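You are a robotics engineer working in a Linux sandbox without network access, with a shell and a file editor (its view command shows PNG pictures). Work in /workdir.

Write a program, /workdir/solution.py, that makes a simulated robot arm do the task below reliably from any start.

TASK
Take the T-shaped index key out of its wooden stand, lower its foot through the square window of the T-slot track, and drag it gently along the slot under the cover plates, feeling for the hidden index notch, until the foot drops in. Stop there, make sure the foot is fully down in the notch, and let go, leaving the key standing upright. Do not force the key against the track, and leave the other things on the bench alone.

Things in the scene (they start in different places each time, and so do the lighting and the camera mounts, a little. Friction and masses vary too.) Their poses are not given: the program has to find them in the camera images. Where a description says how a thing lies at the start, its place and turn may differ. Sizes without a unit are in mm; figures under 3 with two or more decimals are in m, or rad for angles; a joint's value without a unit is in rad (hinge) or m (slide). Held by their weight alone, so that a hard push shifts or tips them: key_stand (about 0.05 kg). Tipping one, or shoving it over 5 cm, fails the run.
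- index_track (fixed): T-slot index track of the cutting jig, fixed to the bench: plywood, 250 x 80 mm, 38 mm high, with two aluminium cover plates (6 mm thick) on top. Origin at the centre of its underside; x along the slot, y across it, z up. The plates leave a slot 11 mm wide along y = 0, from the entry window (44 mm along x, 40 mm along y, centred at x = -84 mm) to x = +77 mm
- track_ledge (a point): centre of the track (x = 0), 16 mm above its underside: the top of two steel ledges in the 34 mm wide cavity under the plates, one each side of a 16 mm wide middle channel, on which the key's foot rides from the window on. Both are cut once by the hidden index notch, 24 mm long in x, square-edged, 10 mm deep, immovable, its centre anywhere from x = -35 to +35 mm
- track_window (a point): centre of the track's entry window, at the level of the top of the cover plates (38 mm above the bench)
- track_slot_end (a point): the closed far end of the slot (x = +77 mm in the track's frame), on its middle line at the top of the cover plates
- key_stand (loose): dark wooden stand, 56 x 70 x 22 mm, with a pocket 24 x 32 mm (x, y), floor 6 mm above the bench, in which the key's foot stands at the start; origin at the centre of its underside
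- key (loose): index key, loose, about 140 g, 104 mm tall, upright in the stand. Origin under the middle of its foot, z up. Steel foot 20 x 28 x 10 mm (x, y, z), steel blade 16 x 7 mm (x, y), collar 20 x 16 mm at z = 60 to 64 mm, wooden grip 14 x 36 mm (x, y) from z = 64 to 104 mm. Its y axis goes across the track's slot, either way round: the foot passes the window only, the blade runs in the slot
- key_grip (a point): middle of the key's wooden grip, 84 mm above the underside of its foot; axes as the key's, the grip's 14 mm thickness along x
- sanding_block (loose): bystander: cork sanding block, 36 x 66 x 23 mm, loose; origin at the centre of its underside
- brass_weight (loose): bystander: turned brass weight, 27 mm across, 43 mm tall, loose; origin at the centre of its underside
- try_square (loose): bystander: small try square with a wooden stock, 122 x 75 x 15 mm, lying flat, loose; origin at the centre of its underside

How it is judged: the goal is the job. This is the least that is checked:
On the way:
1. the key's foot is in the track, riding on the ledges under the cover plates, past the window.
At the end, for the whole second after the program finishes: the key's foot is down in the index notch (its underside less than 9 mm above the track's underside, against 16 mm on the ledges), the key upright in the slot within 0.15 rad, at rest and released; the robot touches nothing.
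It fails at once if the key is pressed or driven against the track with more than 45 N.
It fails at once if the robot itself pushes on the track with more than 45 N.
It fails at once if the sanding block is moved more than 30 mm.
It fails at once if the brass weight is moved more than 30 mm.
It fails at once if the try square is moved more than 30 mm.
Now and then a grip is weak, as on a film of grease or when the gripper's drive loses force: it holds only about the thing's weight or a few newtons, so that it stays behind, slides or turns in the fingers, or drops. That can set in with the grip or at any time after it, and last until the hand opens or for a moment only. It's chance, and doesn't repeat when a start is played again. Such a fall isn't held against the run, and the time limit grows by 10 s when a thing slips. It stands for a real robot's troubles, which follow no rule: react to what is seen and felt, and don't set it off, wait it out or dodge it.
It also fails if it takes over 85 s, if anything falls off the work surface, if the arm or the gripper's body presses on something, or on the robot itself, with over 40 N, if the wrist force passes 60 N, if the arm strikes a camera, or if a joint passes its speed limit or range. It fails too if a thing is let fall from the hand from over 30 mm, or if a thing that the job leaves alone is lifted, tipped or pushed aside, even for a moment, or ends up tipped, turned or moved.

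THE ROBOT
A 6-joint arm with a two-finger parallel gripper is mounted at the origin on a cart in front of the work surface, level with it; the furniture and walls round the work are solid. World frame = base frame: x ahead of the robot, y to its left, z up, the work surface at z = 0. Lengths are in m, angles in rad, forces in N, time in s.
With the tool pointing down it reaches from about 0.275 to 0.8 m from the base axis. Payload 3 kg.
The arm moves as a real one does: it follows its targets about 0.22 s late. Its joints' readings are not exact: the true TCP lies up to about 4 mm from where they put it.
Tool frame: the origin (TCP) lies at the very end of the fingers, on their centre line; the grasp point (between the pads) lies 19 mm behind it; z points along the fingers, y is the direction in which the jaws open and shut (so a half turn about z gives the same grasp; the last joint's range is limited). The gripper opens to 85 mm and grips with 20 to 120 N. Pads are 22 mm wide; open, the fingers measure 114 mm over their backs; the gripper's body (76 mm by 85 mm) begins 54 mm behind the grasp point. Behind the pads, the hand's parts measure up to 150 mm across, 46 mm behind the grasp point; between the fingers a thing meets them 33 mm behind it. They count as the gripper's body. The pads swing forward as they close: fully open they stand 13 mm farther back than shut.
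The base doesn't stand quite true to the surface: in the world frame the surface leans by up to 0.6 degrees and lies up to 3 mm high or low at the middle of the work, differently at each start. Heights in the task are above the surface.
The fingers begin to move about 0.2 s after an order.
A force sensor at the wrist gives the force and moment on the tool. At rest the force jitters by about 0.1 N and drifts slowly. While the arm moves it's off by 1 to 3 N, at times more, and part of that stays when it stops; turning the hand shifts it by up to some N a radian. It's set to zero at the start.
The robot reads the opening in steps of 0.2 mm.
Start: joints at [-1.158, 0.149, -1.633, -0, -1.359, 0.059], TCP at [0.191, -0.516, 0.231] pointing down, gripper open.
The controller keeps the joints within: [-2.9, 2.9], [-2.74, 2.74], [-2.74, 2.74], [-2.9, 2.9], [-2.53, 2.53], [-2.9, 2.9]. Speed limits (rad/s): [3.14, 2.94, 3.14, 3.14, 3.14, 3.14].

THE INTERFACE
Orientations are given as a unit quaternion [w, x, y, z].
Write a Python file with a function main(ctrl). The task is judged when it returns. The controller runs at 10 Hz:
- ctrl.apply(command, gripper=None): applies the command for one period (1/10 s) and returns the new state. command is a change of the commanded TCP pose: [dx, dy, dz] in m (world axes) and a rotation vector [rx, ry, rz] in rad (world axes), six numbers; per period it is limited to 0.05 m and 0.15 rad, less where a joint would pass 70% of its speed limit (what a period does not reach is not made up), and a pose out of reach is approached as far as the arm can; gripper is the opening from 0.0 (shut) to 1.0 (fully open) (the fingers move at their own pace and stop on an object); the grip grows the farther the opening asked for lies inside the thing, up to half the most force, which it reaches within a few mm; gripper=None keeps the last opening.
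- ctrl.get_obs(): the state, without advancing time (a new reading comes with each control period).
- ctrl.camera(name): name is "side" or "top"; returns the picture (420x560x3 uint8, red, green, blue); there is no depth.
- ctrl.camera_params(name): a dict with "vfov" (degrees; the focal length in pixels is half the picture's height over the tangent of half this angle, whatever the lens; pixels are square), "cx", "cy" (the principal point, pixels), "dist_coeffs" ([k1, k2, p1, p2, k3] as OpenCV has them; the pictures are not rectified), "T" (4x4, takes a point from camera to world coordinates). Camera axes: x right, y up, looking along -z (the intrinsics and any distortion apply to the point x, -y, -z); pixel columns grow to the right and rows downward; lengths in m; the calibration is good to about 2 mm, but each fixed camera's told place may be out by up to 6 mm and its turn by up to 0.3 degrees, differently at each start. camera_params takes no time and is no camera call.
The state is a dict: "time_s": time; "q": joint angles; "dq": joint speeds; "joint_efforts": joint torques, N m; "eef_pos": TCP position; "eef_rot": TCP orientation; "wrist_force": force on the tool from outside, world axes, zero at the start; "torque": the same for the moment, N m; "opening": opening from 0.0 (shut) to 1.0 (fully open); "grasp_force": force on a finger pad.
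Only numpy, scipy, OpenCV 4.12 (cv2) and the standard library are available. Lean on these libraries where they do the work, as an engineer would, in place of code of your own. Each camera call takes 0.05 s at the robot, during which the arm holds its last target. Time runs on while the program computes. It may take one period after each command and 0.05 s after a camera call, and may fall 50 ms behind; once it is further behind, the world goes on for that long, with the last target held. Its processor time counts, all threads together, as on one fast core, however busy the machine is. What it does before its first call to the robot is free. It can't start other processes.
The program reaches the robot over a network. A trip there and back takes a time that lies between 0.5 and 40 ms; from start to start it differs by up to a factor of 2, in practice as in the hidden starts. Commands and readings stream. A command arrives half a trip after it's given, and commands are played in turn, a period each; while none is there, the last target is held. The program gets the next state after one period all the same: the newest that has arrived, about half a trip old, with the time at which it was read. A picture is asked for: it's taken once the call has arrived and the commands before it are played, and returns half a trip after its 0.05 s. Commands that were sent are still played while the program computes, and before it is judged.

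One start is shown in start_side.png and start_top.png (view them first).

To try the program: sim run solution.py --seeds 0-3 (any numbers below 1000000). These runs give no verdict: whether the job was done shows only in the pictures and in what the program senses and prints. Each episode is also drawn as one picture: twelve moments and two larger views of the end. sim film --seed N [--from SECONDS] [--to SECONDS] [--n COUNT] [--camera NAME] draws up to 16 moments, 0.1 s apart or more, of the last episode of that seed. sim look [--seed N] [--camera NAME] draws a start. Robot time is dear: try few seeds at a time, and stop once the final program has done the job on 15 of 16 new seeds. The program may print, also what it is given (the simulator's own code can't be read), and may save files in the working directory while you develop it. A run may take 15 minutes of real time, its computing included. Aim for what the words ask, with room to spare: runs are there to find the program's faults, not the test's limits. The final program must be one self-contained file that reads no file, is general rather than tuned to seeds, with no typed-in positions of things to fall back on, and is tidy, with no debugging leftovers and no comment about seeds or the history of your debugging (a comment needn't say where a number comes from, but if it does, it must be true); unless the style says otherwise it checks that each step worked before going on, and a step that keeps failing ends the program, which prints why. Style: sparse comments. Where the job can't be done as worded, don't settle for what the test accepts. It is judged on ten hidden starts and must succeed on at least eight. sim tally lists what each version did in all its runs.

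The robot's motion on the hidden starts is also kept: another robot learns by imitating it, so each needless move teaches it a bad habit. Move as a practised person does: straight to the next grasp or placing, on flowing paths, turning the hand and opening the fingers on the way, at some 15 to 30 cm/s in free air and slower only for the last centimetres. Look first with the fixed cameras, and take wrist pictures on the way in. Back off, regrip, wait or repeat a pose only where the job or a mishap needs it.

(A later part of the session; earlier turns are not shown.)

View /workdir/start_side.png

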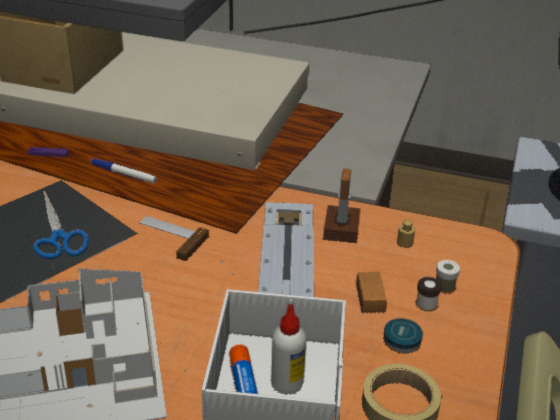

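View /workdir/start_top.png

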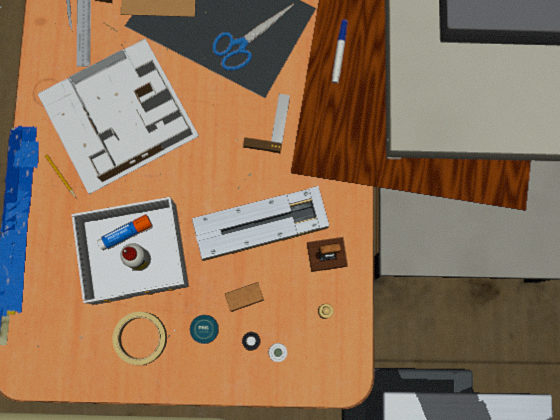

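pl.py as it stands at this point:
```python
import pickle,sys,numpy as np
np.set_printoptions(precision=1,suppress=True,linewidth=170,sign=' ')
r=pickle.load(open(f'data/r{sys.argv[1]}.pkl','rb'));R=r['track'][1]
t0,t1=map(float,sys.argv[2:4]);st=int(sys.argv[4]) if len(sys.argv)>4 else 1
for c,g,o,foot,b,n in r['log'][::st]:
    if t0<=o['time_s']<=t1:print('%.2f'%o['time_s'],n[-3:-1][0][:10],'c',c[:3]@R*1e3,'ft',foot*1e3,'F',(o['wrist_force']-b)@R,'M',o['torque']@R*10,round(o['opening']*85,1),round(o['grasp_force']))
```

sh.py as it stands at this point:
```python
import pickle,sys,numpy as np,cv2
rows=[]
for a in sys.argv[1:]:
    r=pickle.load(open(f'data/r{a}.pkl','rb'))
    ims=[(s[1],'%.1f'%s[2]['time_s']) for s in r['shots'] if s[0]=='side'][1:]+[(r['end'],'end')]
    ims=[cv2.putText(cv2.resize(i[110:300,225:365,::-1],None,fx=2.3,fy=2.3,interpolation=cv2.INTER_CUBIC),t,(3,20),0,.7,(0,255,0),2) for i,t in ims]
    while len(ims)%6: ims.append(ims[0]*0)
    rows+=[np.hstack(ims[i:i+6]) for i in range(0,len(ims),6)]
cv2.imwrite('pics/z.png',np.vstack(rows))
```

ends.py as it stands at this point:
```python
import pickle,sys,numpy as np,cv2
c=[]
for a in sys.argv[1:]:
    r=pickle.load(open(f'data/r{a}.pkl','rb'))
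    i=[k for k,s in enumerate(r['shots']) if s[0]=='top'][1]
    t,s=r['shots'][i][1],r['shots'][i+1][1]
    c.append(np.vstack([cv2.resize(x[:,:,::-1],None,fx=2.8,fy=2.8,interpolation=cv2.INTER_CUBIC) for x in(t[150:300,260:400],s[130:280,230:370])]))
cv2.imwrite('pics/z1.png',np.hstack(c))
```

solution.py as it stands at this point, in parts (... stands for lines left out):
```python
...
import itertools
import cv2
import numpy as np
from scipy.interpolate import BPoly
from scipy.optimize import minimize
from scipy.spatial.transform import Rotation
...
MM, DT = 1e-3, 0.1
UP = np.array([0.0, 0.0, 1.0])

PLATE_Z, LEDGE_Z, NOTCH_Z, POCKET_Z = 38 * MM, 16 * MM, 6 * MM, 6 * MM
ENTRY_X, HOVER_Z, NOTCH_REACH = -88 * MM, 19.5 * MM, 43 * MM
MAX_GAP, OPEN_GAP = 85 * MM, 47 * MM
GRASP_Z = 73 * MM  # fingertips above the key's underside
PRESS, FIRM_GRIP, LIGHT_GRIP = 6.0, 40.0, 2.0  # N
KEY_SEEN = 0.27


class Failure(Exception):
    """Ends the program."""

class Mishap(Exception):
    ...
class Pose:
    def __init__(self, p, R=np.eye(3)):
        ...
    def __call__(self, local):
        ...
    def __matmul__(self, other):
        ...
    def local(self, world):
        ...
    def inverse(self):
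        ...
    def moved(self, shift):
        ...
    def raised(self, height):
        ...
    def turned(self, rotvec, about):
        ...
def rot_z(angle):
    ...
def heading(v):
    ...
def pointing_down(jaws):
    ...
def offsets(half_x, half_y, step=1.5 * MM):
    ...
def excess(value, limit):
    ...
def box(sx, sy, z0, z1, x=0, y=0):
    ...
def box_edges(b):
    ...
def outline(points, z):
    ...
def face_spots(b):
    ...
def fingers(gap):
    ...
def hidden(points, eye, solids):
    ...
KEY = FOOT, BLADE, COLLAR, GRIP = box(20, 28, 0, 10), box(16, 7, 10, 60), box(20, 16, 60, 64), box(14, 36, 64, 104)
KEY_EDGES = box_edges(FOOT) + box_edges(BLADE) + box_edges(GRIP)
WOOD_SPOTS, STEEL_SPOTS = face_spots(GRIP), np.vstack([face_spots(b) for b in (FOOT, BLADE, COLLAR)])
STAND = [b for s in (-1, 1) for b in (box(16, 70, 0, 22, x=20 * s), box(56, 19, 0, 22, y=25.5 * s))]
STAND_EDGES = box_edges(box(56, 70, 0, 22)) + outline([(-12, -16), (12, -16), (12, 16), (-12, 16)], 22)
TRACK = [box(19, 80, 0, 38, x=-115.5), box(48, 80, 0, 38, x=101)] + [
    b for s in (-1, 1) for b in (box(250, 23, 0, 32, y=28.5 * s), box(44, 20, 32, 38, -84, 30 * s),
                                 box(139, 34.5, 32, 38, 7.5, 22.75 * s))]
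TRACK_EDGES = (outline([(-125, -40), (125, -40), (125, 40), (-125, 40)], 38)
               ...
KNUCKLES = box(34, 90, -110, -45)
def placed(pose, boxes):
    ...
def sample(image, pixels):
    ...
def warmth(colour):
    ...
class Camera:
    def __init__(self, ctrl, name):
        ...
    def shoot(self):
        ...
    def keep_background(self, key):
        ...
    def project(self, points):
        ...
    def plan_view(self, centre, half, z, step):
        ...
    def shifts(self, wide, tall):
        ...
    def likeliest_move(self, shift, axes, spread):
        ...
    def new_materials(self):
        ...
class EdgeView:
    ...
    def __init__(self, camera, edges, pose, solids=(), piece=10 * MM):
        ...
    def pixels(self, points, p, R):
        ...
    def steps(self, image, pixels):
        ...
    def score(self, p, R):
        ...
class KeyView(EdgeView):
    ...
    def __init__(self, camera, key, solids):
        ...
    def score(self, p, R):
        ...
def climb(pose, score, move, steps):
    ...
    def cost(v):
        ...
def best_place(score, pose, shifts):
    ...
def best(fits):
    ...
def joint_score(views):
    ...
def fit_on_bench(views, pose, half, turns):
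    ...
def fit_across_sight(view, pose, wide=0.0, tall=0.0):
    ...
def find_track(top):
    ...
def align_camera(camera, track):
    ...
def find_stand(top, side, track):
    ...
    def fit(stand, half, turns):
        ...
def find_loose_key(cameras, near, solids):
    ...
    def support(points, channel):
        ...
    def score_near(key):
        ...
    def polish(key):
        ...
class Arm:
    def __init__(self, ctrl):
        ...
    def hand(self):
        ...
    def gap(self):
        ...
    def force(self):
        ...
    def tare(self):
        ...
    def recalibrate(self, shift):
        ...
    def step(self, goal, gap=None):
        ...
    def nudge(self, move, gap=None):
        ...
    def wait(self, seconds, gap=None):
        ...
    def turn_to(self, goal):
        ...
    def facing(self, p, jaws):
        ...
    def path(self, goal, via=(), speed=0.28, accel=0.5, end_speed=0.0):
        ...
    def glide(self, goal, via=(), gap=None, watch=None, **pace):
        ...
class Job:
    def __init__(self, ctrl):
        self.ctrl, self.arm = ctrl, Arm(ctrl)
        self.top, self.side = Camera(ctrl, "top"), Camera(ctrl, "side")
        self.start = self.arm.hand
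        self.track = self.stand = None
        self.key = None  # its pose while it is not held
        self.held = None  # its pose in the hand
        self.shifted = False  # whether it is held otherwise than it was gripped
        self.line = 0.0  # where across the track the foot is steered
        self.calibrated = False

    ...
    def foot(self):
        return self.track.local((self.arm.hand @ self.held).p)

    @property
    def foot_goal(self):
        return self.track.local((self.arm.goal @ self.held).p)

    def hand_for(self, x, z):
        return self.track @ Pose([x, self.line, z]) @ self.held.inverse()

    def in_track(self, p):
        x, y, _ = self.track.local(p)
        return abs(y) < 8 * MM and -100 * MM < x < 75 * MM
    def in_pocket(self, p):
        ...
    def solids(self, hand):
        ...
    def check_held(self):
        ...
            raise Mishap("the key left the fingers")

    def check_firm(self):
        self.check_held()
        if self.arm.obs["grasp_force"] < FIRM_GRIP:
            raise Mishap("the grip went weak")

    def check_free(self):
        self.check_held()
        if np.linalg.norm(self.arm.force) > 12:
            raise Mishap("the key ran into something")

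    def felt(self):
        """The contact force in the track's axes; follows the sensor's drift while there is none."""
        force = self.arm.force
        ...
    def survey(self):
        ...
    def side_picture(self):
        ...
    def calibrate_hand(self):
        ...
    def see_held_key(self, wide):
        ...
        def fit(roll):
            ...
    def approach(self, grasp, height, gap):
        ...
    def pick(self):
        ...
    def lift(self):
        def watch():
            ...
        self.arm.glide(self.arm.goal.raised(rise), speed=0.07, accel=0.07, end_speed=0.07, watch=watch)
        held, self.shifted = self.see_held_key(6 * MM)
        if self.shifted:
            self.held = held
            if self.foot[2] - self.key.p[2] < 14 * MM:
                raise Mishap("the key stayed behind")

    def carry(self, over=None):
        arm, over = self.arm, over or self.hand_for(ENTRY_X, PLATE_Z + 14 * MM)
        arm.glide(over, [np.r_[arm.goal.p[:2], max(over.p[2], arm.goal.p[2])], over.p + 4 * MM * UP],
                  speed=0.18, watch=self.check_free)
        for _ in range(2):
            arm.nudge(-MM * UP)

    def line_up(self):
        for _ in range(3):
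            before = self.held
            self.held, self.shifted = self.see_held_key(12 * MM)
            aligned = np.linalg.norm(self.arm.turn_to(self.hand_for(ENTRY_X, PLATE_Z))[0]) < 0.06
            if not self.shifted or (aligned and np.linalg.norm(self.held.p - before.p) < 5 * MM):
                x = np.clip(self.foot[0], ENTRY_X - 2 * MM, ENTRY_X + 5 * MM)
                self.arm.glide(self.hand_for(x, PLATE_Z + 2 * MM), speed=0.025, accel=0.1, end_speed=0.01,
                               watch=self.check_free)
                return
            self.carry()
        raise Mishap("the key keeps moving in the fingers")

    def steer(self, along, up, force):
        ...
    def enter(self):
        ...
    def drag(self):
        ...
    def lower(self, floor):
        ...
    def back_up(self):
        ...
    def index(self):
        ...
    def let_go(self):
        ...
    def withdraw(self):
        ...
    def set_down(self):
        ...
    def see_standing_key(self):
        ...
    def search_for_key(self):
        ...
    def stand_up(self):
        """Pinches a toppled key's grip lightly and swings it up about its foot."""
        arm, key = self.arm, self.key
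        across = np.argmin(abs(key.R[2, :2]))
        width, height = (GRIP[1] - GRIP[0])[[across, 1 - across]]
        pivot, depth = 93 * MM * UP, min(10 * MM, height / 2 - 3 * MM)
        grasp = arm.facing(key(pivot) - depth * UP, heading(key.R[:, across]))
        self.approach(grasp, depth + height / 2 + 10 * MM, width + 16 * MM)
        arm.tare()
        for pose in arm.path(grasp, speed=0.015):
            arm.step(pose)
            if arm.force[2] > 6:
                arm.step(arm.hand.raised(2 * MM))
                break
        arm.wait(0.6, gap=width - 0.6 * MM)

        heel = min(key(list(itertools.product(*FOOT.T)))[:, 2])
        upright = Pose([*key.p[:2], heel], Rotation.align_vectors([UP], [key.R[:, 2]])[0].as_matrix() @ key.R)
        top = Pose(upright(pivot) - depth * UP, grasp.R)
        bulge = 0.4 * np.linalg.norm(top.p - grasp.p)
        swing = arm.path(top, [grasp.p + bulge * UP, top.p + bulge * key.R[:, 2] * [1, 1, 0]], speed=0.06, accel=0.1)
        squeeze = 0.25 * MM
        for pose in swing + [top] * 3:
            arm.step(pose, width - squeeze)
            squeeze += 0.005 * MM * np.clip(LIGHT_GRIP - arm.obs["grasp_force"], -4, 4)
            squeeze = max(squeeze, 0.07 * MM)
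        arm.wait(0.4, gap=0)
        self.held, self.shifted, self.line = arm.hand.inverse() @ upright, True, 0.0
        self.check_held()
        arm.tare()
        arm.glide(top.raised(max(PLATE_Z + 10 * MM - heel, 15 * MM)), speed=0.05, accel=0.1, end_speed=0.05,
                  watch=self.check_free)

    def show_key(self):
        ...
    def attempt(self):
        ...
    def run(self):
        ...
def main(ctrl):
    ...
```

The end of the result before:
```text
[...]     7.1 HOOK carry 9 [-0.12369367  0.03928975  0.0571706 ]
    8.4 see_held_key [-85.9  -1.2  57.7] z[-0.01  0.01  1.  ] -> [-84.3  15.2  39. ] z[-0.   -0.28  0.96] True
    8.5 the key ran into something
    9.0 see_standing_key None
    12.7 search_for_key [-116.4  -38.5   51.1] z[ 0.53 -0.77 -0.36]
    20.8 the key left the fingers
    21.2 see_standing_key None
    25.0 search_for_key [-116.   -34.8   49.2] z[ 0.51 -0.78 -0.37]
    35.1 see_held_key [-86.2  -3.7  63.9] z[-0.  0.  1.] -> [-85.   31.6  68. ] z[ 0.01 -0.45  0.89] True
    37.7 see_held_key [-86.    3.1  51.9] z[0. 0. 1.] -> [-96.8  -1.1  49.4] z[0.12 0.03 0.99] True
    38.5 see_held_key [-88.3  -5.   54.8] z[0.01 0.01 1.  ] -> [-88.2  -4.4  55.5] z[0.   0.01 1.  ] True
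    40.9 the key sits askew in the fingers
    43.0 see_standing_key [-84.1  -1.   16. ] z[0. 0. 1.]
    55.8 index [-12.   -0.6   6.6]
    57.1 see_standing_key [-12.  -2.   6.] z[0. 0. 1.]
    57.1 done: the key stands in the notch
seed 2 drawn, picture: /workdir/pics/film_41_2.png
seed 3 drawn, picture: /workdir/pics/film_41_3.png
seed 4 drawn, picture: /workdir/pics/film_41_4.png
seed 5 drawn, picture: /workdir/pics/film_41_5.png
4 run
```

```bash
cd /workdir; python3 pl.py 219309386 16 20.8 2; echo; python3 pl.py 219297939 16.3 21 2; echo;python3 pl.py 219306600 16.8 22.2 2;python3 pl.py 219306600 38.5 39.6 ; python3 sh.py 219306600 219297939; python3 ends.py 219309386 219297939 219306600
```

View /workdir/pics/z.png

View /workdir/pics/z1.png

```text
16.06 attempt c [ 0.   0.  -1.5] ft [ -78.4 -105.4  -70.3] F [ 0.5 -0.3  0.3] M [ 0. -0. -0.] 52.0 0
16.26 attempt c [ 0.   0.  -1.5] ft [ -78.2 -106.   -73. ] F [ 0.6 -0.8  1.3] M [-0.  0.  0.] 52.0 0
16.46 attempt c [ 0.   0.  -1.3] ft [ -78.2 -106.4  -75.8] F [ 0.4 -0.4  0.8] M [ 0.1 -0.1 -0. ] 52.0 0
16.66 stand_up c [ 0.  0.  0.] ft [ -78.5 -104.5  -80. ] F [ 0.6 -0.6  0.7] M [ 0.   0.1 -0. ] 52.0 0
16.86 stand_up c [ 0.  0.  0.] ft [ -78.6 -104.2  -81.8] F [ 0.7 -0.7  1.7] M [-0.1 -0.3 -0.2] 35.8 14
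17.06 stand_up c [ 0.  0.  0.] ft [ -78.6 -104.1  -81.9] F [ 0.7 -0.7  1.7] M [-0.2 -0.3 -0.1] 35.8 15
17.26 attempt c [ 0.   0.   1.5] ft [ -78.6 -104.1  -81.9] F [ 0.7 -0.7  1.8] M [-0.2 -0.2 -0.1] 35.8 15
17.46 attempt c [ 0.2  0.2  3.6] ft [ -78.6 -104.2  -81.9] F [ 0.9 -0.8  1.5] M [-0.2 -0.5 -0.2] 35.8 12
17.66 attempt c [ 0.9  0.8  5.5] ft [ -78.6 -104.1  -81.9] F [-0.1 -0.7 -1. ] M [-0.3  0.3 -0. ] 35.8 11
17.86 attempt c [ 1.8  1.5  5.6] ft [ -78.2 -101.6  -74.3] F [ 1.7 -0.2 -0.3] M [ 0.2 -0.1  0.1] 35.8 1
18.06 attempt c [ 2.6  2.1  5.1] ft [ -75.3 -101.8  -60.2] F [ 0.6 -0.7 -0.2] M [ 0.2  0.1  0.2] 35.8 0
18.26 attempt c [ 3.2  2.6  4.5] ft [-72.2 -99.1 -48.7] F [ 0.8 -1.7  0.1] M [-0.  0. -0.] 35.8 0
18.46 attempt c [ 3.7  3.   3.8] ft [-67.1 -94.7 -38.7] F [ 0.9 -1.   0.4] M [ 0.   0.1  0.1] 35.8 0
18.66 attempt c [ 4.1  3.3  3.1] ft [-60.6 -89.4 -29.9] F [ 1.3 -0.8  0.7] M [ 0.1  0.   0. ] 35.8 0
18.86 attempt c [ 4.4  3.5  2.4] ft [-53.2 -83.4 -22.5] F [ 1.  -0.8  0.7] M [ 0.1 -0.   0.1] 35.8 0
19.06 attempt c [ 4.6  3.6  1.7] ft [-45.  -76.8 -16.5] F [ 0.3 -1.1  0.8] M [ 0.   0.2 -0.1] 35.8 0
19.26 attempt c [ 4.7  3.7  1.1] ft [-36.2 -69.8 -11.8] F [ 0.3 -0.8  1.2] M [ 0.   0.2 -0. ] 35.8 0
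19.46 attempt c [ 3.6  2.9  0.4] ft [-27.1 -62.5  -8.4] F [ 0.5 -0.7  0.5] M [ 0.1 -0.   0. ] 35.8 0
19.66 attempt c [ 2.   1.6  0.1] ft [-18.4 -54.9  -6.4] F [ 0.5 -0.9  1.2] M [ 0.1 -0.1  0.1] 35.8 0
19.86 attempt c [ 0.5  0.4  0. ] ft [-12.  -48.8  -5.5] F [ 0.4 -1.2  0.7] M [ 0.1 -0.2  0. ] 35.8 0
20.06 attempt c [ 0.  0.  0.] ft [ -8.4 -45.9  -5.3] F [ 0.8 -0.7  0.7] M [ 0. -0. -0.] 35.6 0
20.26 stand_up c [ 0.  0.  0.] ft [ -7.1 -45.9  -5.3] F [ 0.4 -0.6  0.6] M [-0.1 -0.  -0. ] 35.6 0
20.46 stand_up c [ 0.  0.  0.] ft [ -6.9 -46.   -5.3] F [ 0.5 -0.8  0.4] M [ 0. -0. -0.] 26.1 0
20.66 stand_up c [ 0.   0.   0.5] ft [-24.6 -60.4   3.9] F [-0.2  0.1  0. ] M [ 0.2 -0.  -0. ] 0.2 0

16.42 stand_up c [ 0.  0.  0.] ft [-75.1 -96.5 -76.1] F [ 0.5 -0.3  0.7] M [-0.   0.4  0.2] 52.0 0
16.62 stand_up c [ 0.  0.  0.] ft [-75.6 -95.9 -78.1] F [ 0.9 -0.1  2.1] M [ 0.4  0.3  0.2] 35.6 11
16.82 stand_up c [ 0.  0.  0.] ft [-75.5 -96.  -78.2] F [-0.  -0.8  3. ] M [-1.1  1.9  0.5] 35.6 11
17.02 attempt c [-0.   0.   1.4] ft [-75.2 -95.7 -78.2] F [ 0.1 -0.7  3.1] M [-1.   1.9  0.5] 35.6 11
17.22 attempt c [-0.1  0.1  3.6] ft [-75.2 -95.7 -78.2] F [ 0.2 -0.7  2.5] M [-0.9  1.6  0.4] 35.8 7
17.42 attempt c [-0.3  0.5  5.6] ft [-75.3 -95.5 -78.2] F [ 0.8  0.1 -0.4] M [-0.5  0.2  0.2] 35.8 5
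17.62 attempt c [-0.6  0.9  6. ] ft [-76.6 -93.7 -70.3] F [ 0.7  0.2 -0.2] M [-0.4  0.1  0.3] 35.8 0
17.82 attempt c [-0.9  1.3  5.9] ft [-76.5 -93.9 -56.4] F [ 1.2  0.1 -0.6] M [-0.4  0.1  0.2] 35.8 0
18.02 attempt c [-1.2  1.8  5.7] ft [-77.5 -92.4 -43.9] F [ 1.1 -0.6  1. ] M [-0.2  0.4  0.3] 35.8 0
18.22 attempt c [-1.5  2.2  5.5] ft [-79.6 -89.4 -32.3] F [ 0.3  0.5  0.6] M [ 0.1  0.3  0.2] 35.8 0
18.42 attempt c [-1.8  2.6  5.2] ft [-82.1 -85.8 -21. ] F [ 0.9 -0.6  0.7] M [-0.1  0.3  0.3] 35.8 0
18.62 attempt c [-2.1  3.1  4.8] ft [-85.2 -81.3 -10.2] F [ 1.1 -0.   1.1] M [ 0.   0.4  0.2] 35.8 0
18.82 attempt c [-2.4  3.6  4.3] ft [-89.  -76.    0.1] F [ 1.4 -0.5  0.3] M [ 0.   0.3  0.3] 35.8 0
19.02 attempt c [-2.8  4.1  3.6] ft [-93.  -69.5   9.5] F [ 1.7 -0.1  0.3] M [ 0.   0.3  0.1] 35.8 0
19.22 attempt c [-3.   4.5  2.8] ft [-97.7 -62.1  17.8] F [ 0.8 -0.8  0.6] M [-0.   0.3  0.1] 35.8 0
19.42 attempt c [-3.3  4.8  1.8] ft [-103.3  -53.9   24.8] F [ 0.4 -0.3  1.1] M [-0.1  0.4  0.2] 35.8 0
19.62 attempt c [-2.6  3.8  0.7] ft [-109.5  -45.    30.1] F [ 1.9 -0.4  0.5] M [-0.3  0.3  0.1] 35.8 0
19.82 attempt c [-1.4  2.1  0.1] ft [-116.2  -35.6   33.4] F [ 1.2 -0.6  0.4] M [ 0.   0.4  0.2] 35.6 0
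20.02 attempt c [-0.4  0.5  0. ] ft [-121.6  -27.7   34.9] F [ 0.4 -0.4  0.7] M [-0.1  0.4  0.2] 35.6 0
20.22 attempt c [ 0.  0.  0.] ft [-123.7  -24.7   35.2] F [ 0.9 -0.3  0.6] M [ 0.1  0.2  0.1] 35.6 0
20.42 stand_up c [ 0.  0.  0.] ft [-124.3  -23.9   35.2] F [ 0.7 -0.2  0.4] M [ 0.   0.3  0.2] 35.6 0
20.62 stand_up c [ 0.  0.  0.] ft [-124.3  -23.9   35.1] F [ 0.8 -0.3  0.4] M [-0.   0.4  0.2] 26.1 0
20.82 stand_up c [-0.  -0.   0.4] ft [-116.4  -38.5   38.1] F [-0.1 -0.   0. ] M [-0.1  0.3  0.3] 0.2 0

16.91 attempt c [ 0.   0.  -1.5] ft [-82.3  63.2 -52.8] F [-0.5 -1.5  0.8] M [-0.  0. -0.] 30.0 0
17.11 attempt c [ 0.   0.  -1.5] ft [-82.3  63.2 -55.9] F [ 0.3 -1.2 -0.1] M [-0.  0. -0.] 30.0 0
17.31 attempt c [ 0.   0.  -1.5] ft [-82.3  63.2 -58.9] F [ 0.1 -1.3  0.2] M [ 0.2  0.1 -0. ] 30.0 0
17.51 stand_up c [ 0.  0.  0.] ft [-82.3  63.2 -62. ] F [-0.1 -1.5 -0.4] M [-0.1  0.1  0.1] 30.0 0
17.71 stand_up c [ 0.  0.  0.] ft [-82.3  63.2 -64.5] F [-0.4 -1.6 -0.1] M [-0.  -0.   0.1] 19.2 0
17.91 stand_up c [ 0.  0.  0.] ft [-82.3  63.2 -65. ] F [-0.4 -0.9  1.5] M [-0.1  0.3 -0.1] 13.6 16
18.11 attempt c [ 0.  -0.   0.6] ft [-82.3  63.2 -65. ] F [-0.5 -1.   1.3] M [-0.2  0.5 -0.1] 13.6 16
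18.31 attempt c [ 0.  -0.1  2.5] ft [-82.2  63.2 -65. ] F [-0.3 -1.2  1.2] M [-0.2  0.4 -0. ] 13.9 11
18.51 attempt c [ 0.1 -0.6  4.5] ft [-82.2  63.2 -65. ] F [ 0.6 -1.4 -2.7] M [ 1.   0.2  0. ] 13.9 8
18.71 attempt c [ 0.2 -1.5  5.8] ft [-85.7  64.9 -61.6] F [-0.1 -1.1 -1.8] M [ 0.9  0.2 -0. ] 13.9 6
18.91 attempt c [ 0.3 -2.4  5.5] ft [-84.3  64.3 -50.6] F [-0.3 -2.  -1.6] M [ 0.4  0.8 -0.2] 13.9 3
19.11 attempt c [ 0.4 -3.2  5.1] ft [-80.8  60.2 -37.2] F [-0.1 -2.3 -0.7] M [-0.3 -0.1 -0.1] 13.9 2
19.31 attempt c [ 0.5 -4.   4.5] ft [-80.4  54.  -26.1] F [-0.2 -1.7 -1.2] M [-0.3 -0.1 -0.1] 13.9 1
19.51 attempt c [ 0.6 -4.6  3.9] ft [-80.   46.7 -16.1] F [-0.5 -2.  -2.1] M [-0.9  0.1 -0.1] 13.9 1
19.71 attempt c [ 0.6 -5.1  3.3] ft [-79.   38.4  -7. ] F [-0.7 -1.8 -1.7] M [-0.8  0.1 -0.2] 13.9 1
19.91 attempt c [ 0.7 -5.4  2.6] ft [-77.1  28.7   2.6] F [-1.5 -0.3 -1.9] M [ 0.7  3.6 -0.7] 13.9 6
20.11 attempt c [ 0.7 -5.7  1.9] ft [-75.9  18.5   9.3] F [-1.4  5.6  7.7] M [12.4  3.8 -0.7] 13.9 7
20.31 attempt c [ 0.7 -5.9  1.2] ft [-74.6   8.3  13.7] F [-2.3  4.7  9.8] M [12.   5.5 -0.8] 13.9 9
20.51 attempt c [ 0.5 -4.5  0.4] ft [-73.2  -3.2  17.5] F [-2.8  5.1 10.9] M [10.7  6.9 -0.9] 14.1 10
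20.71 attempt c [ 0.3 -2.5  0.1] ft [-71.8 -14.6  20. ] F [-2.5  2.7 12.3] M [ 9.2  8.3 -0.6] 14.1 11
20.91 attempt c [ 0.1 -0.6  0. ] ft [-70.8 -23.1  21. ] F [-3.3  2.5 13.5] M [ 7.8  8.6 -0.4] 14.1 11
21.11 attempt c [ 0.  0.  0.] ft [-70.3 -27.9  21.3] F [-3.1  1.8 12.7] M [ 6.3  8.4 -0.4] 14.1 10
21.31 stand_up c [ 0.  0.  0.] ft [-70.2 -29.3  21.3] F [-3.3  2.  12.6] M [ 6.6  8.6 -0.2] 14.1 9
21.51 stand_up c [ 0.  0.  0.] ft [-70.1 -29.6  21.3] F [-3.7  0.5 12.2] M [ 3.1  8.9 -0.3] 12.9 58
21.71 stand_up c [-0.   0.   0.6] ft [-76.7  -9.3  28.4] F [ 0.1 -0.2  0.1] M [ 3.6  8.3 -0.2] 12.9 58
21.91 stand_up c [-0.   0.   2.9] ft [-76.7  -9.3  28.4] F [ 0.3 -0.4 -1.1] M [ 2.8  7.1 -0.3] 12.9 58
22.11 let_go c [ 0.  0.  1.] ft [-77.1  -8.9  28.5] F [  3.2  -2.2 -13.8] M [-0.  0.  0.] 12.9 58
38.58 steer c [ 0.2  0.1 -1.1] ft [-87.7  -0.8  30.8] F [-0.3 -0.3  0.1] M [-4.9 -0.1  0. ] 10.4 59
38.67 steer c [ 0.2  0.  -1.1] ft [-87.4  -0.9  29.8] F [-0.2  0.   0. ] M [-4.7 -0.2  0. ] 10.4 59
38.77 steer c [ 0.2 -0.1 -1.1] ft [-86.9  -0.7  28.7] F [ 0.1 -0.1 -0.1] M [-4.9 -0.  -0. ] 10.4 59
38.88 steer c [ 0.2  0.1 -1.1] ft [-86.9  -0.8  27.6] F [-0.2 -0.2  0.1] M [-4.7 -0.1  0.1] 10.4 59
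38.98 steer c [ 0.2 -0.1 -1.1] ft [-86.5  -0.6  26.5] F [-0.2 -0.7  1.5] M [-3.5  0.1  0.1] 10.4 59
39.08 steer c [ 0.2 -0.2 -1.1] ft [-85.9  -0.2  25.5] F [-0.3 -4.7 15.4] M [ 2.   0.7  0.2] 10.4 61
39.17 enter c [ 0.  0.  3.] ft [-85.7  -0.1  25. ] F [-0.4 -7.5 24.2] M [ 5.6  1.1  0.4] 10.4 62
39.27 enter c [-0.4 -0.   3.3] ft [-85.5  -0.3  24.7] F [-0.3 -7.6 24.4] M [ 5.8  0.9  0.2] 10.4 62
39.38 enter c [-0.5 -0.   3.8] ft [-85.5  -0.3  24.7] F [-0.4 -7.7 24.5] M [ 5.7  0.9  0.4] 10.4 62
39.48 enter c [-0.5 -0.   3.8] ft [-85.5  -0.3  24.7] F [ 0.  -7.7 24. ] M [ 5.4  0.3 -0.1] 10.4 62
39.58 enter c [-0.5 -0.   3.8] ft [-85.6  -0.2  24.7] F [ 0.2 -2.7  9.5] M [-0.5 -1.4 -0.9] 10.4 60
```

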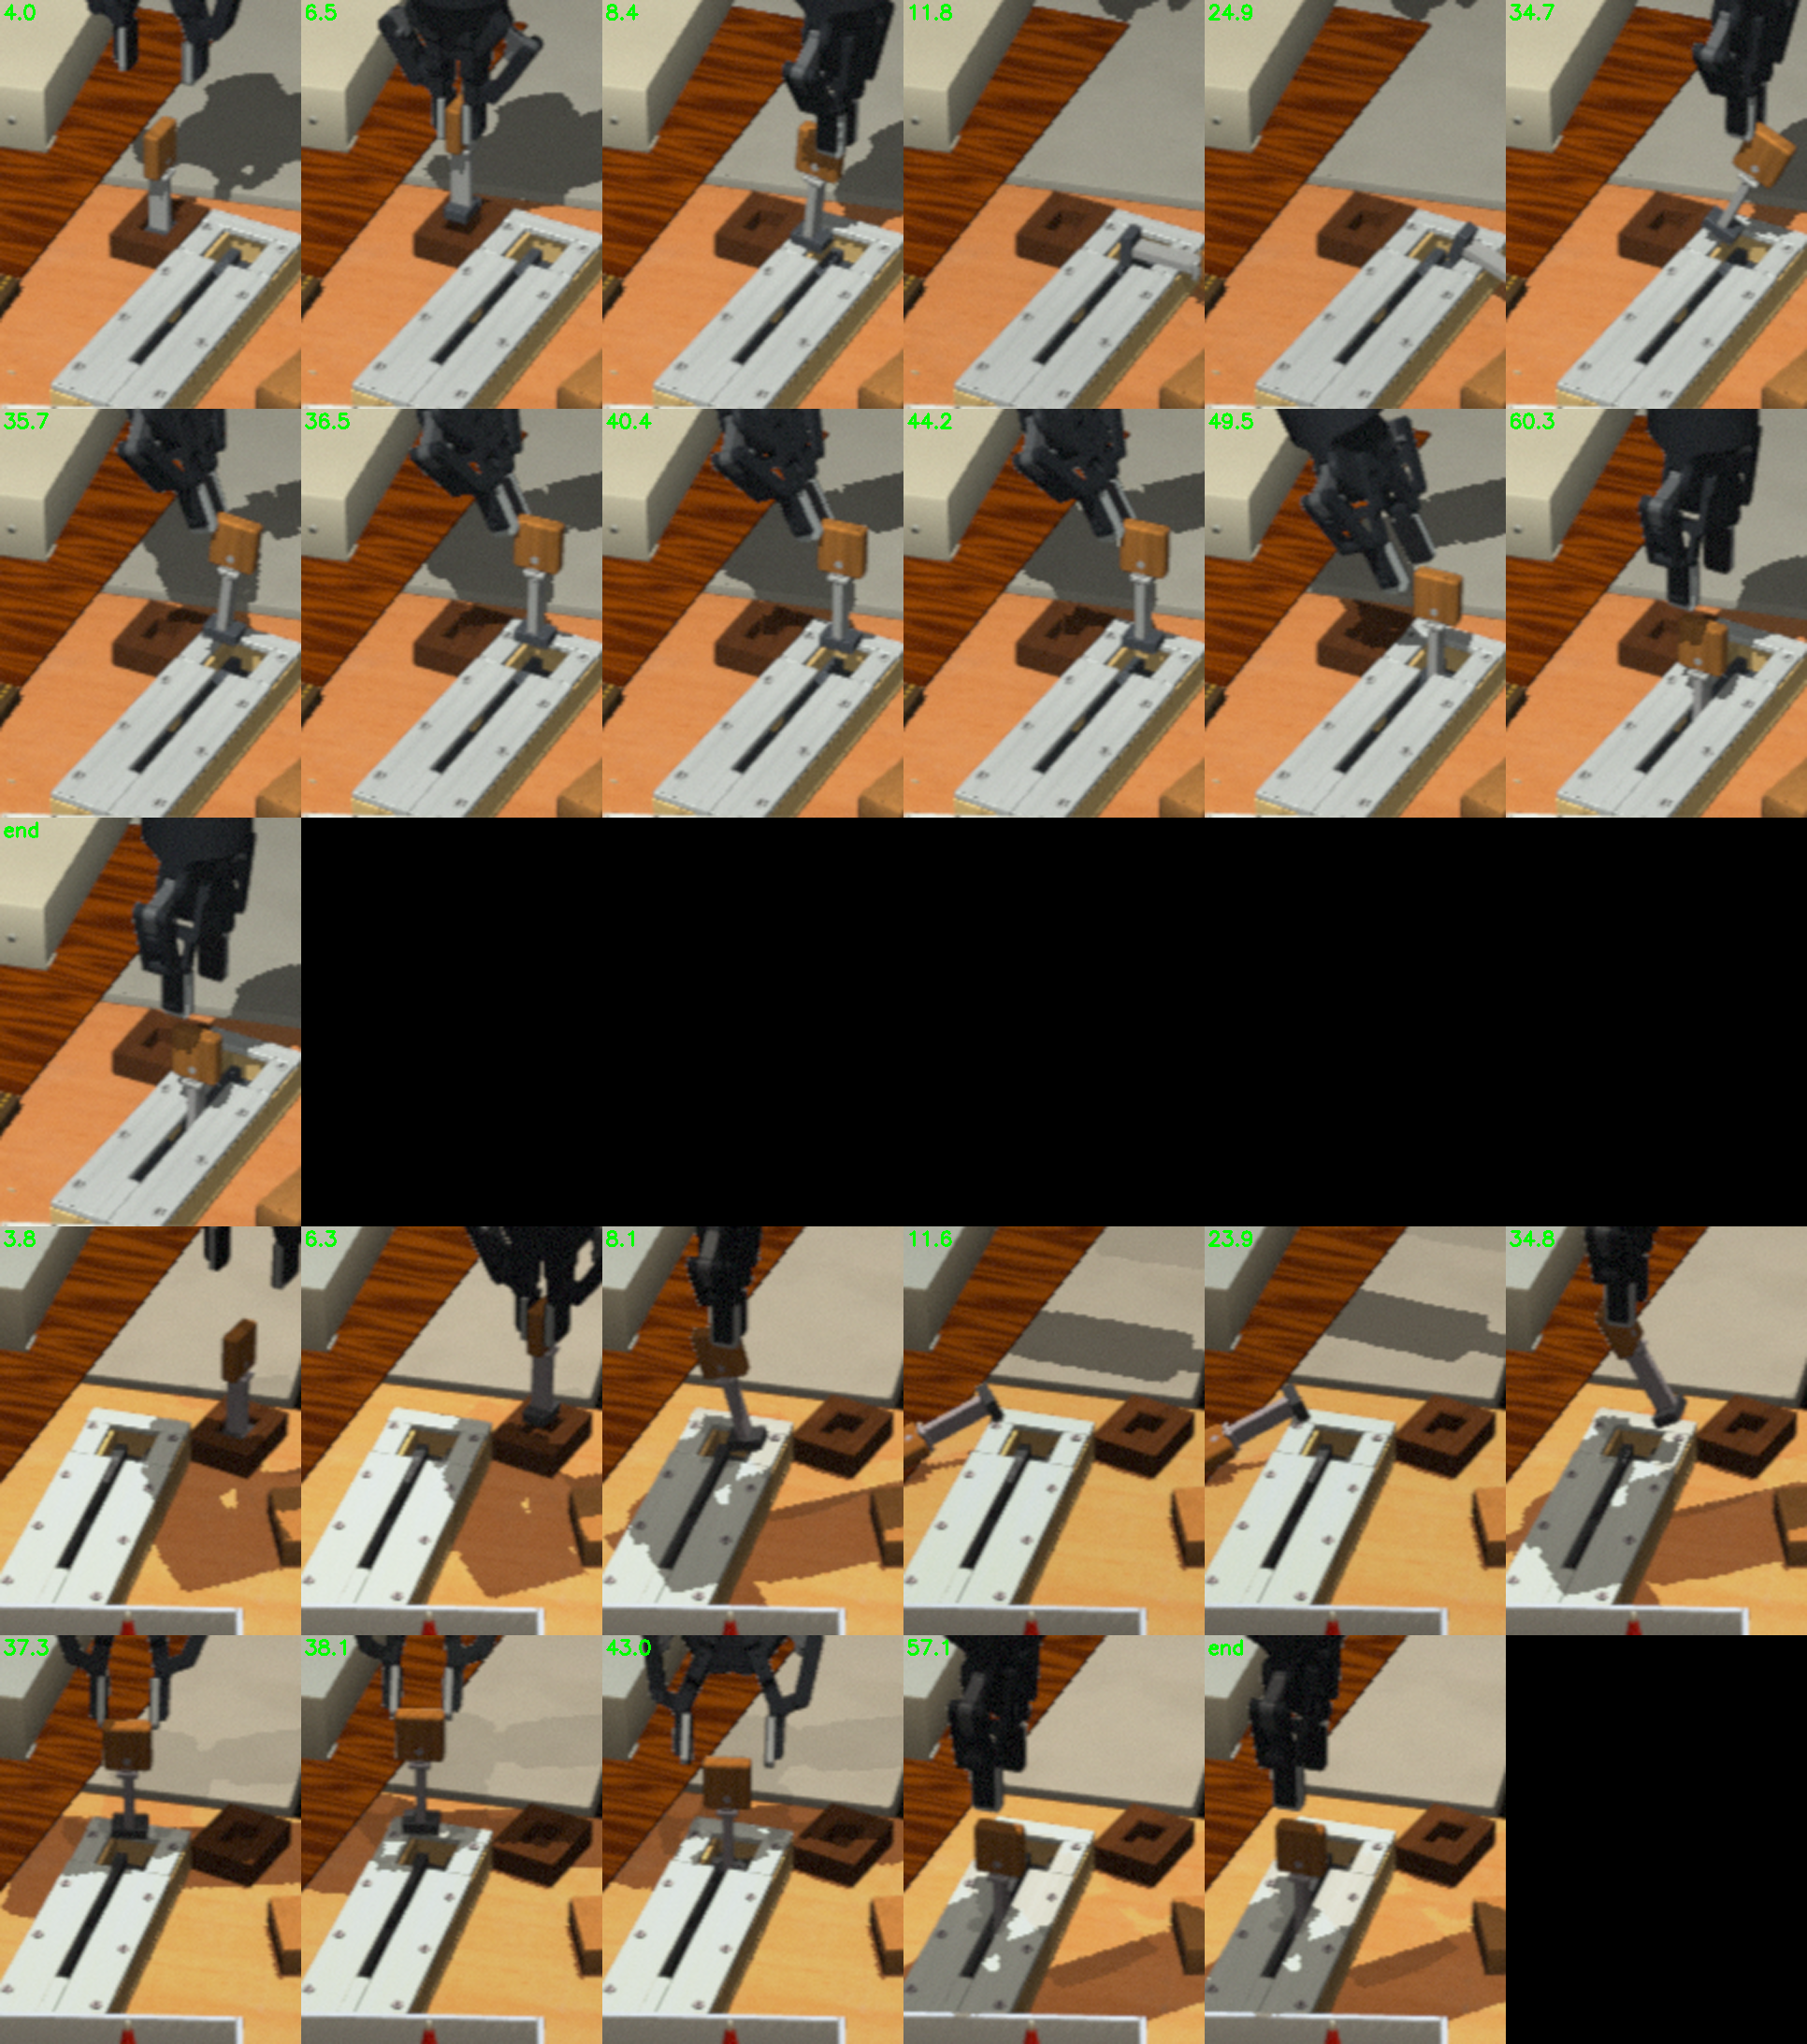

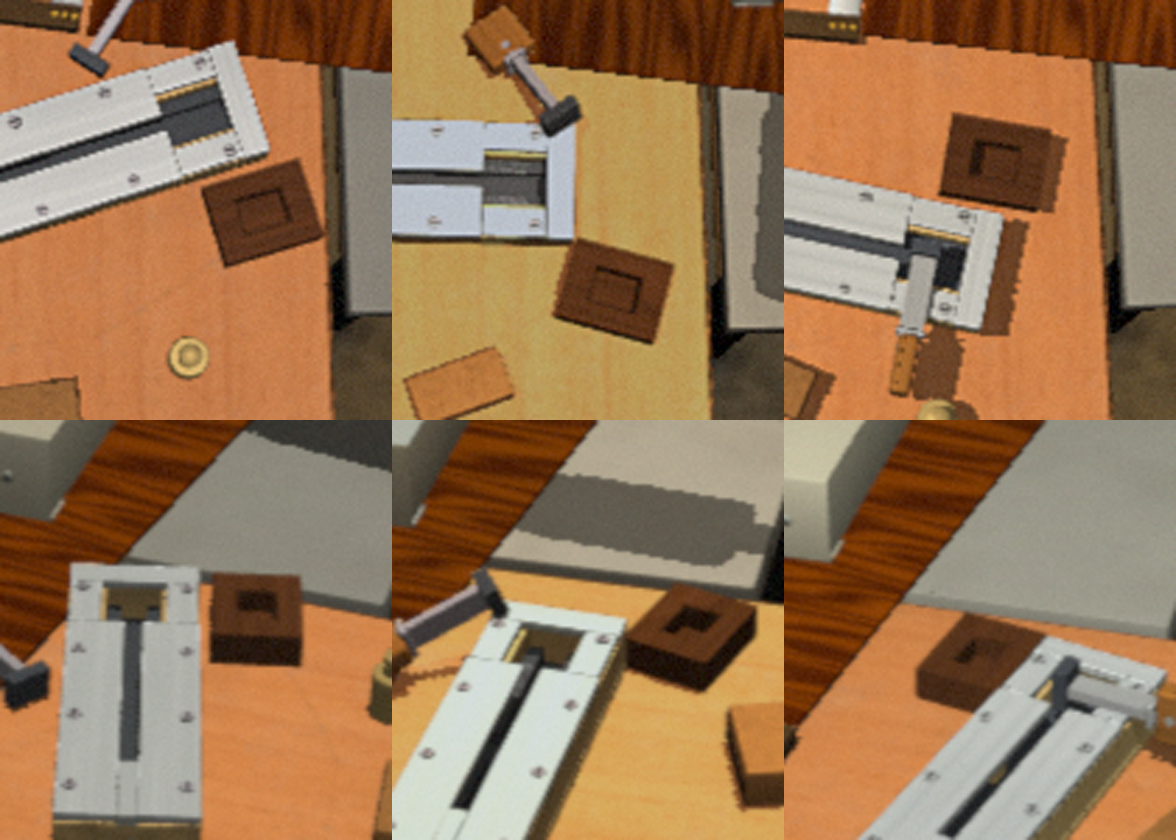

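```bash
cd /workdir; python3 - <<'E'
s=open('solution.py').read()
s=s.replace("pivot, depth = 93 * MM * UP, min(10 * MM, height / 2 - 3 * MM)","pivot, depth = 88 * MM * UP, min(13 * MM, height / 2 - MM)")
i=s.index("        squeeze = 0.25 * MM");j=s.index("        arm.wait(0.4, gap=0)\n        self.held, self.shifted, self.line = arm.hand.inverse() @ upright")
s=s[:i]+'''        pinch, squeeze, relief = self.pinch * (1.6 if across else 1), 0.35 * MM, 0.0
        self.pinch *= 1.3
        for pose in swing + [top] * 3:
            arm.step(pose.raised(relief), width - squeeze)
            squeeze = max(squeeze + 0.007 * MM * np.clip(pinch - arm.obs["grasp_force"], -2, 5), 0.07 * MM)
            relief += 0.3 * MM * max(arm.force[2] - 2.5, 0)
'''+s[j:]
s=s.replace("arm.glide(top.raised(max(PLATE_Z + 10","arm.glide(arm.goal.raised(max(PLATE_Z + 10")
s=s.replace("PRESS, FIRM_GRIP, LIGHT_GRIP = 6.0, 40.0, 2.0  # N","PRESS, FIRM_GRIP, LIGHT_GRIP = 6.0, 40.0, 2.5  # N")
s=s.replace("        self.calibrated = False\n","        self.pinch = LIGHT_GRIP  # firmer for each try at standing the key up\n        self.calibrated = False\n")
i=s.index("    def carry(");j=s.index("    def line_up")
s=s[:i]+'''    def carry(self, over=None):
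        """Carries the key over the window; stops to look at it if the grip weakens on the way."""
        arm, over = self.arm, over or self.hand_for(ENTRY_X, PLATE_Z + 14 * MM)
        was_firm, load = self.firm, np.linalg.norm(arm.force)
        via = [np.r_[arm.goal.p[:2], max(over.p[2], arm.goal.p[2])], over.p + 4 * MM * UP]
        for pose in arm.path(over, via, speed=0.18) + [over.raised(-MM), over.raised(-2 * MM)]:
            arm.step(pose)
            self.check_free(load + 12)
            if was_firm and not self.firm:
                print("the grip went weak on the way")
                arm.wait(0.3)
                self.check_held()
                self.held, self.shifted = self.see_held_key(12 * MM)
                return self.carry()

'''+s[j:]
s=s.replace('''    def check_free(self):
        self.check_held()
        if np.linalg.norm(self.arm.force) > 12:''','''    def check_free(self, limit=12):
        self.check_held()
        if np.linalg.norm(self.arm.force) > limit:''')
s=s.replace('''        if self.arm.obs["grasp_force"] < FIRM_GRIP:''','''        if not self.firm:''')
s=s.replace('''    def hand_for(''','''    @property
    def firm(self):
        return self.arm.obs["grasp_force"] > FIRM_GRIP

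    def hand_for(''')
open('solution.py','w').write(s)
E
(cat solution.py rec.py hook_drop.py; echo "PHASE='carry';AT=[2,3,5,9,11,13];DUR=5;GAP=14.3") > dev2.py; sim run dev2.py --seeds 2-7
```

```text
seed 2: ran (29.57 s, 1.55 s of it while the program computed)
  peaks (forces smoothed over 0.04 s; joint_speed as a share of its limit): {'wrist_N': 11.6, 'joint_speed': 0.37}
  printed:
    data/r219408710.pkl
    4.0 calibrate_hand [ 7.  -4.5  3.6]
    6.5 see_held_key [-111.1  -79.8   33. ] z[ 0. -0.  1.] -> [-109.5  -78.3   32.8] z[ 0. -0.  1.] False
    7.3 HOOK carry 9 [-0.09844104 -0.05430795  0.05564943]
    7.6 the grip went weak on the way
    8.2 see_held_key [-89.  -18.5  58.2] z[-0.01  0.    1.  ] -> [-86.6 -26.4  39.7] z[-0.01  0.    1.  ] True
    8.8 the key left the fingers
    9.3 see_standing_key None
    12.8 search_for_key [-92.6 -23.8  38.1] z[0.04 0.01 1.  ]
    16.6 see_held_key [-92.2 -21.8  46. ] z[ 0. -0.  1.] -> [-89.  -20.9  45.5] z[ 0. -0.  1.] False
    17.3 see_held_key [-88.6  -0.2  52.6] z[ 0. -0.  1.] -> [-87.   -0.6  52.4] z[ 0. -0.  1.] False
    26.8 index [-15.1  -0.2   6.4]
    28.2 see_standing_key [-14.1  -0.    6. ] z[0. 0. 1.]
    28.2 done: the key stands in the notch
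seed 3: ran (45.7 s, 2.11 s of it while the program computed)
  peaks (forces smoothed over 0.04 s; joint_speed as a share of its limit): {'wrist_N': 19.14, 'joint_speed': 0.42}
  printed:
    data/r219416679.pkl
    3.8 calibrate_hand [ 1.9 -9.8  5.8]
    5.5 the grip went weak
    6.0 see_standing_key [-110.4   79.     6. ] z[0. 0. 1.]
    8.1 see_held_key [-111.4   79.5   32.9] z[ 0. -0.  1.] -> [-122.7   78.6   34. ] z[ 0. -0.  1.] False
    9.3 HOOK carry 13 [-0.09611957  0.02088379  0.05911641]
    9.6 the grip went weak on the way
    10.2 see_held_key [-90.2  -0.4  57.6] z[-0.    0.01  1.  ] -> [-90.8  15.5  31.6] z[ 0.   -0.1   0.99] True
    10.3 the key left the fingers
    10.7 see_standing_key None
    14.4 search_for_key [-82.2 -10.9  48.1] z[-0.1  -0.97 -0.2 ]
    25.0 see_held_key [-84.4  -2.5  61.7] z[-0.  0.  1.] -> [-84.2  14.1  57.8] z[-0.   -0.3   0.95] True
    26.0 see_held_key [-93.5   3.   51.5] z[-0.   -0.03  1.  ] -> [-93.5   5.   50.8] z[ 0.   -0.04  1.  ] True
    28.4 the key sits askew in the fingers
    30.1 see_standing_key [-84.4  -1.   16. ] z[0. 0. 1.]
    42.9 index [17.4  2.1  5.1]
    44.3 see_standing_key [20.4 -1.   6. ] z[0. 0. 1.]
    44.3 done: the key stands in the notch
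seed 4: ran (40.83 s, 2.27 s of it while the program computed)
  peaks (forces smoothed over 0.04 s; joint_speed as a share of its limit): {'wrist_N': 15.3, 'joint_speed': 0.38}
  printed:
    data/r219417479.pkl
    3.9 calibrate_hand [-3.4 -1.3  0.2]
    6.3 see_held_key [-165.2   -3.3   32.2] z[ 0. -0.  1.] -> [-167.2   -4.9   32.5] z[ 0. -0.  1.] False
    7.5 HOOK carry 13 [-0.09962582 -0.00266152  0.0594932 ]
    7.8 the grip went weak on the way
    8.5 the key is not to be seen in the hand
    9.0 see_standing_key None
    12.9 search_for_key [-81.8  14.   50.2] z[ 0.04  0.95 -0.31]
    23.0 see_held_key [-87.2  -0.2  62.6] z[-0.  0.  1.] -> [-88.5 -29.9  64.2] z[-0.    0.45  0.89] True
    24.1 see_held_key [-88.5  -3.9  50. ] z[0.   0.03 1.  ] -> [-88.4  -5.2  49.2] z[0.   0.04 1.  ] True
    26.5 the key sits askew in the fingers
    28.1 see_standing_key [-82.9  -1.   16. ] z[0. 0. 1.]
    38.0 index [-16.5   0.3   2.9]
    39.4 see_standing_key [-19.5  -2.    6. ] z[0. 0. 1.]
    39.4 done: the key stands in the notch
seed 5: ran (25.32 s, 0.84 s of it while the program computed)
  peaks (forces smoothed over 0.04 s; joint_speed as a share of its limit): {'wrist_N': 10.11, 'joint_speed': 0.42}
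  printed:
    data/r219398593.pkl
    3.8 calibrate_hand [ 1.4 -4.7  2.8]
    6.3 see_held_key [-152.8   70.4   33.6] z[-0. -0.  1.] -> [-152.8   73.    33.4] z[-0. -0.  1.] False
    7.1 HOOK carry 9 [-0.12369367  0.03928975  0.0571706 ]
    7.4 the grip went weak on the way
    8.1 see_held_key [-93.7   7.5  58.6] z[-0.01  0.01  1.  ] -> [-96.6  21.1  38.3] z[ 0.06 -0.27  0.96] True
    9.1 see_held_key [-88.5   2.4  51.3] z[ 0.01 -0.03  1.  ] -> [-88.6   3.3  52.2] z[ 0.01 -0.02  1.  ] True
    11.5 the key sits askew in the fingers
    13.1 see_standing_key [-86.8  -1.   16. ] z[0. 0. 1.]
    22.6 index [-13.   -0.3   6.3]
    23.9 see_standing_key [-13.  -2.   6.] z[0. 0. 1.]
    23.9 done: the key stands in the notch
seed 6: ran (56.84 s, 3.73 s of it while the program computed)
  peaks (forces smoothed over 0.04 s; joint_speed as a share of its limit): {'wrist_N': 29.88, 'joint_speed': 0.68}
  printed:
    data/r219453696.pkl
    3.9 calibrate_hand [ 1.5 -2.9  1.8]
    6.4 see_held_key [-119.7   76.3   33.2] z[ 0. -0.  1.] -> [-120.8   74.9   33.3] z[ 0. -0.  1.] False
    6.5 HOOK carry 2 [-0.11944987  0.07587252  0.0390578 ]
    6.8 the grip went weak on the way
    7.5 see_held_key [-110.6   56.    54.1] z[-0.    0.01  1.  ] -> [-100.8   59.6   30.3] z[-0.11 -0.04  0.99] True
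    9.4 see_held_key [-88.5   2.5  52.9] z[-0. -0.  1.] -> [-88.6  -7.4  55.4] z[0.   0.09 1.  ] True
    10.2 see_held_key [-86.2  -2.2  51.6] z[0.   0.02 1.  ] -> [-86.2  -3.7  50.9] z[0.   0.02 1.  ] True
    10.9 the foot stopped short of the ledges
    12.1 see_held_key [-88.3  -0.2  44.7] z[ 0. -0.  1.] -> [-88.3  -0.9  44.3] z[0.   0.01 1.  ] True
    12.8 the foot stopped short of the ledges
    14.0 see_held_key [-88.7   2.5  47.4] z[ 0. -0.  1.] -> [-88.6   4.8  46.9] z[ 0.   -0.03  1.  ] True
    14.4 the key ran into something
    15.8 see_standing_key None
    19.5 search_for_key [-86.4   0.5  22.5] z[0.93 0.02 0.37]
    30.4 see_held_key [-88.6   0.3  61.5] z[ 0. -0.  1.] -> [-89.2  70.8  98.7] z[ 0.01 -0.78  0.62] True
    32.9 see_held_key [-91.5   3.   50. ] z[ 0.02 -0.01  1.  ] -> [-120.8    6.    54.6] z[ 0.32 -0.04  0.95] True
    33.9 see_held_key [-91.3   2.8  50.2] z[ 0.03 -0.02  1.  ] -> [-90.3   2.   51.2] z[-0.   -0.02  1.  ] True
    36.3 the key sits askew in the fingers
    37.8 see_standing_key [-86.9  -0.   16. ] z[0. 0. 1.]
    42.6 the key ran into something
    43.2 see_standing_key [-83.5   2.   16. ] z[0. 0. 1.]
    54.1 index [ 5.9 -0.9  6.4]
    55.5 see_standing_key [ 6.9 -2.   6. ] z[0. 0. 1.]
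    55.5 done: the key stands in the notch
seed 7: stopped at 15.30 s: the force at the wrist passed 60 N (15.3 s, 1.57 s of it while the program computed)
  peaks (forces smoothed over 0.04 s; joint_speed as a share of its limit): {'wrist_N': 61.62, 'joint_speed': 0.34}
seed 2 drawn, picture: /workdir/pics/film_47_2.png
seed 3 drawn, picture: /workdir/pics/film_47_3.png
seed 4 drawn, picture: /workdir/pics/film_47_4.png
seed 5 drawn, picture: /workdir/pics/film_47_5.png
seed 6 drawn, picture: /workdir/pics/film_47_6.png
seed 7 drawn, picture: /workdir/pics/film_47_7.png
6 run
```

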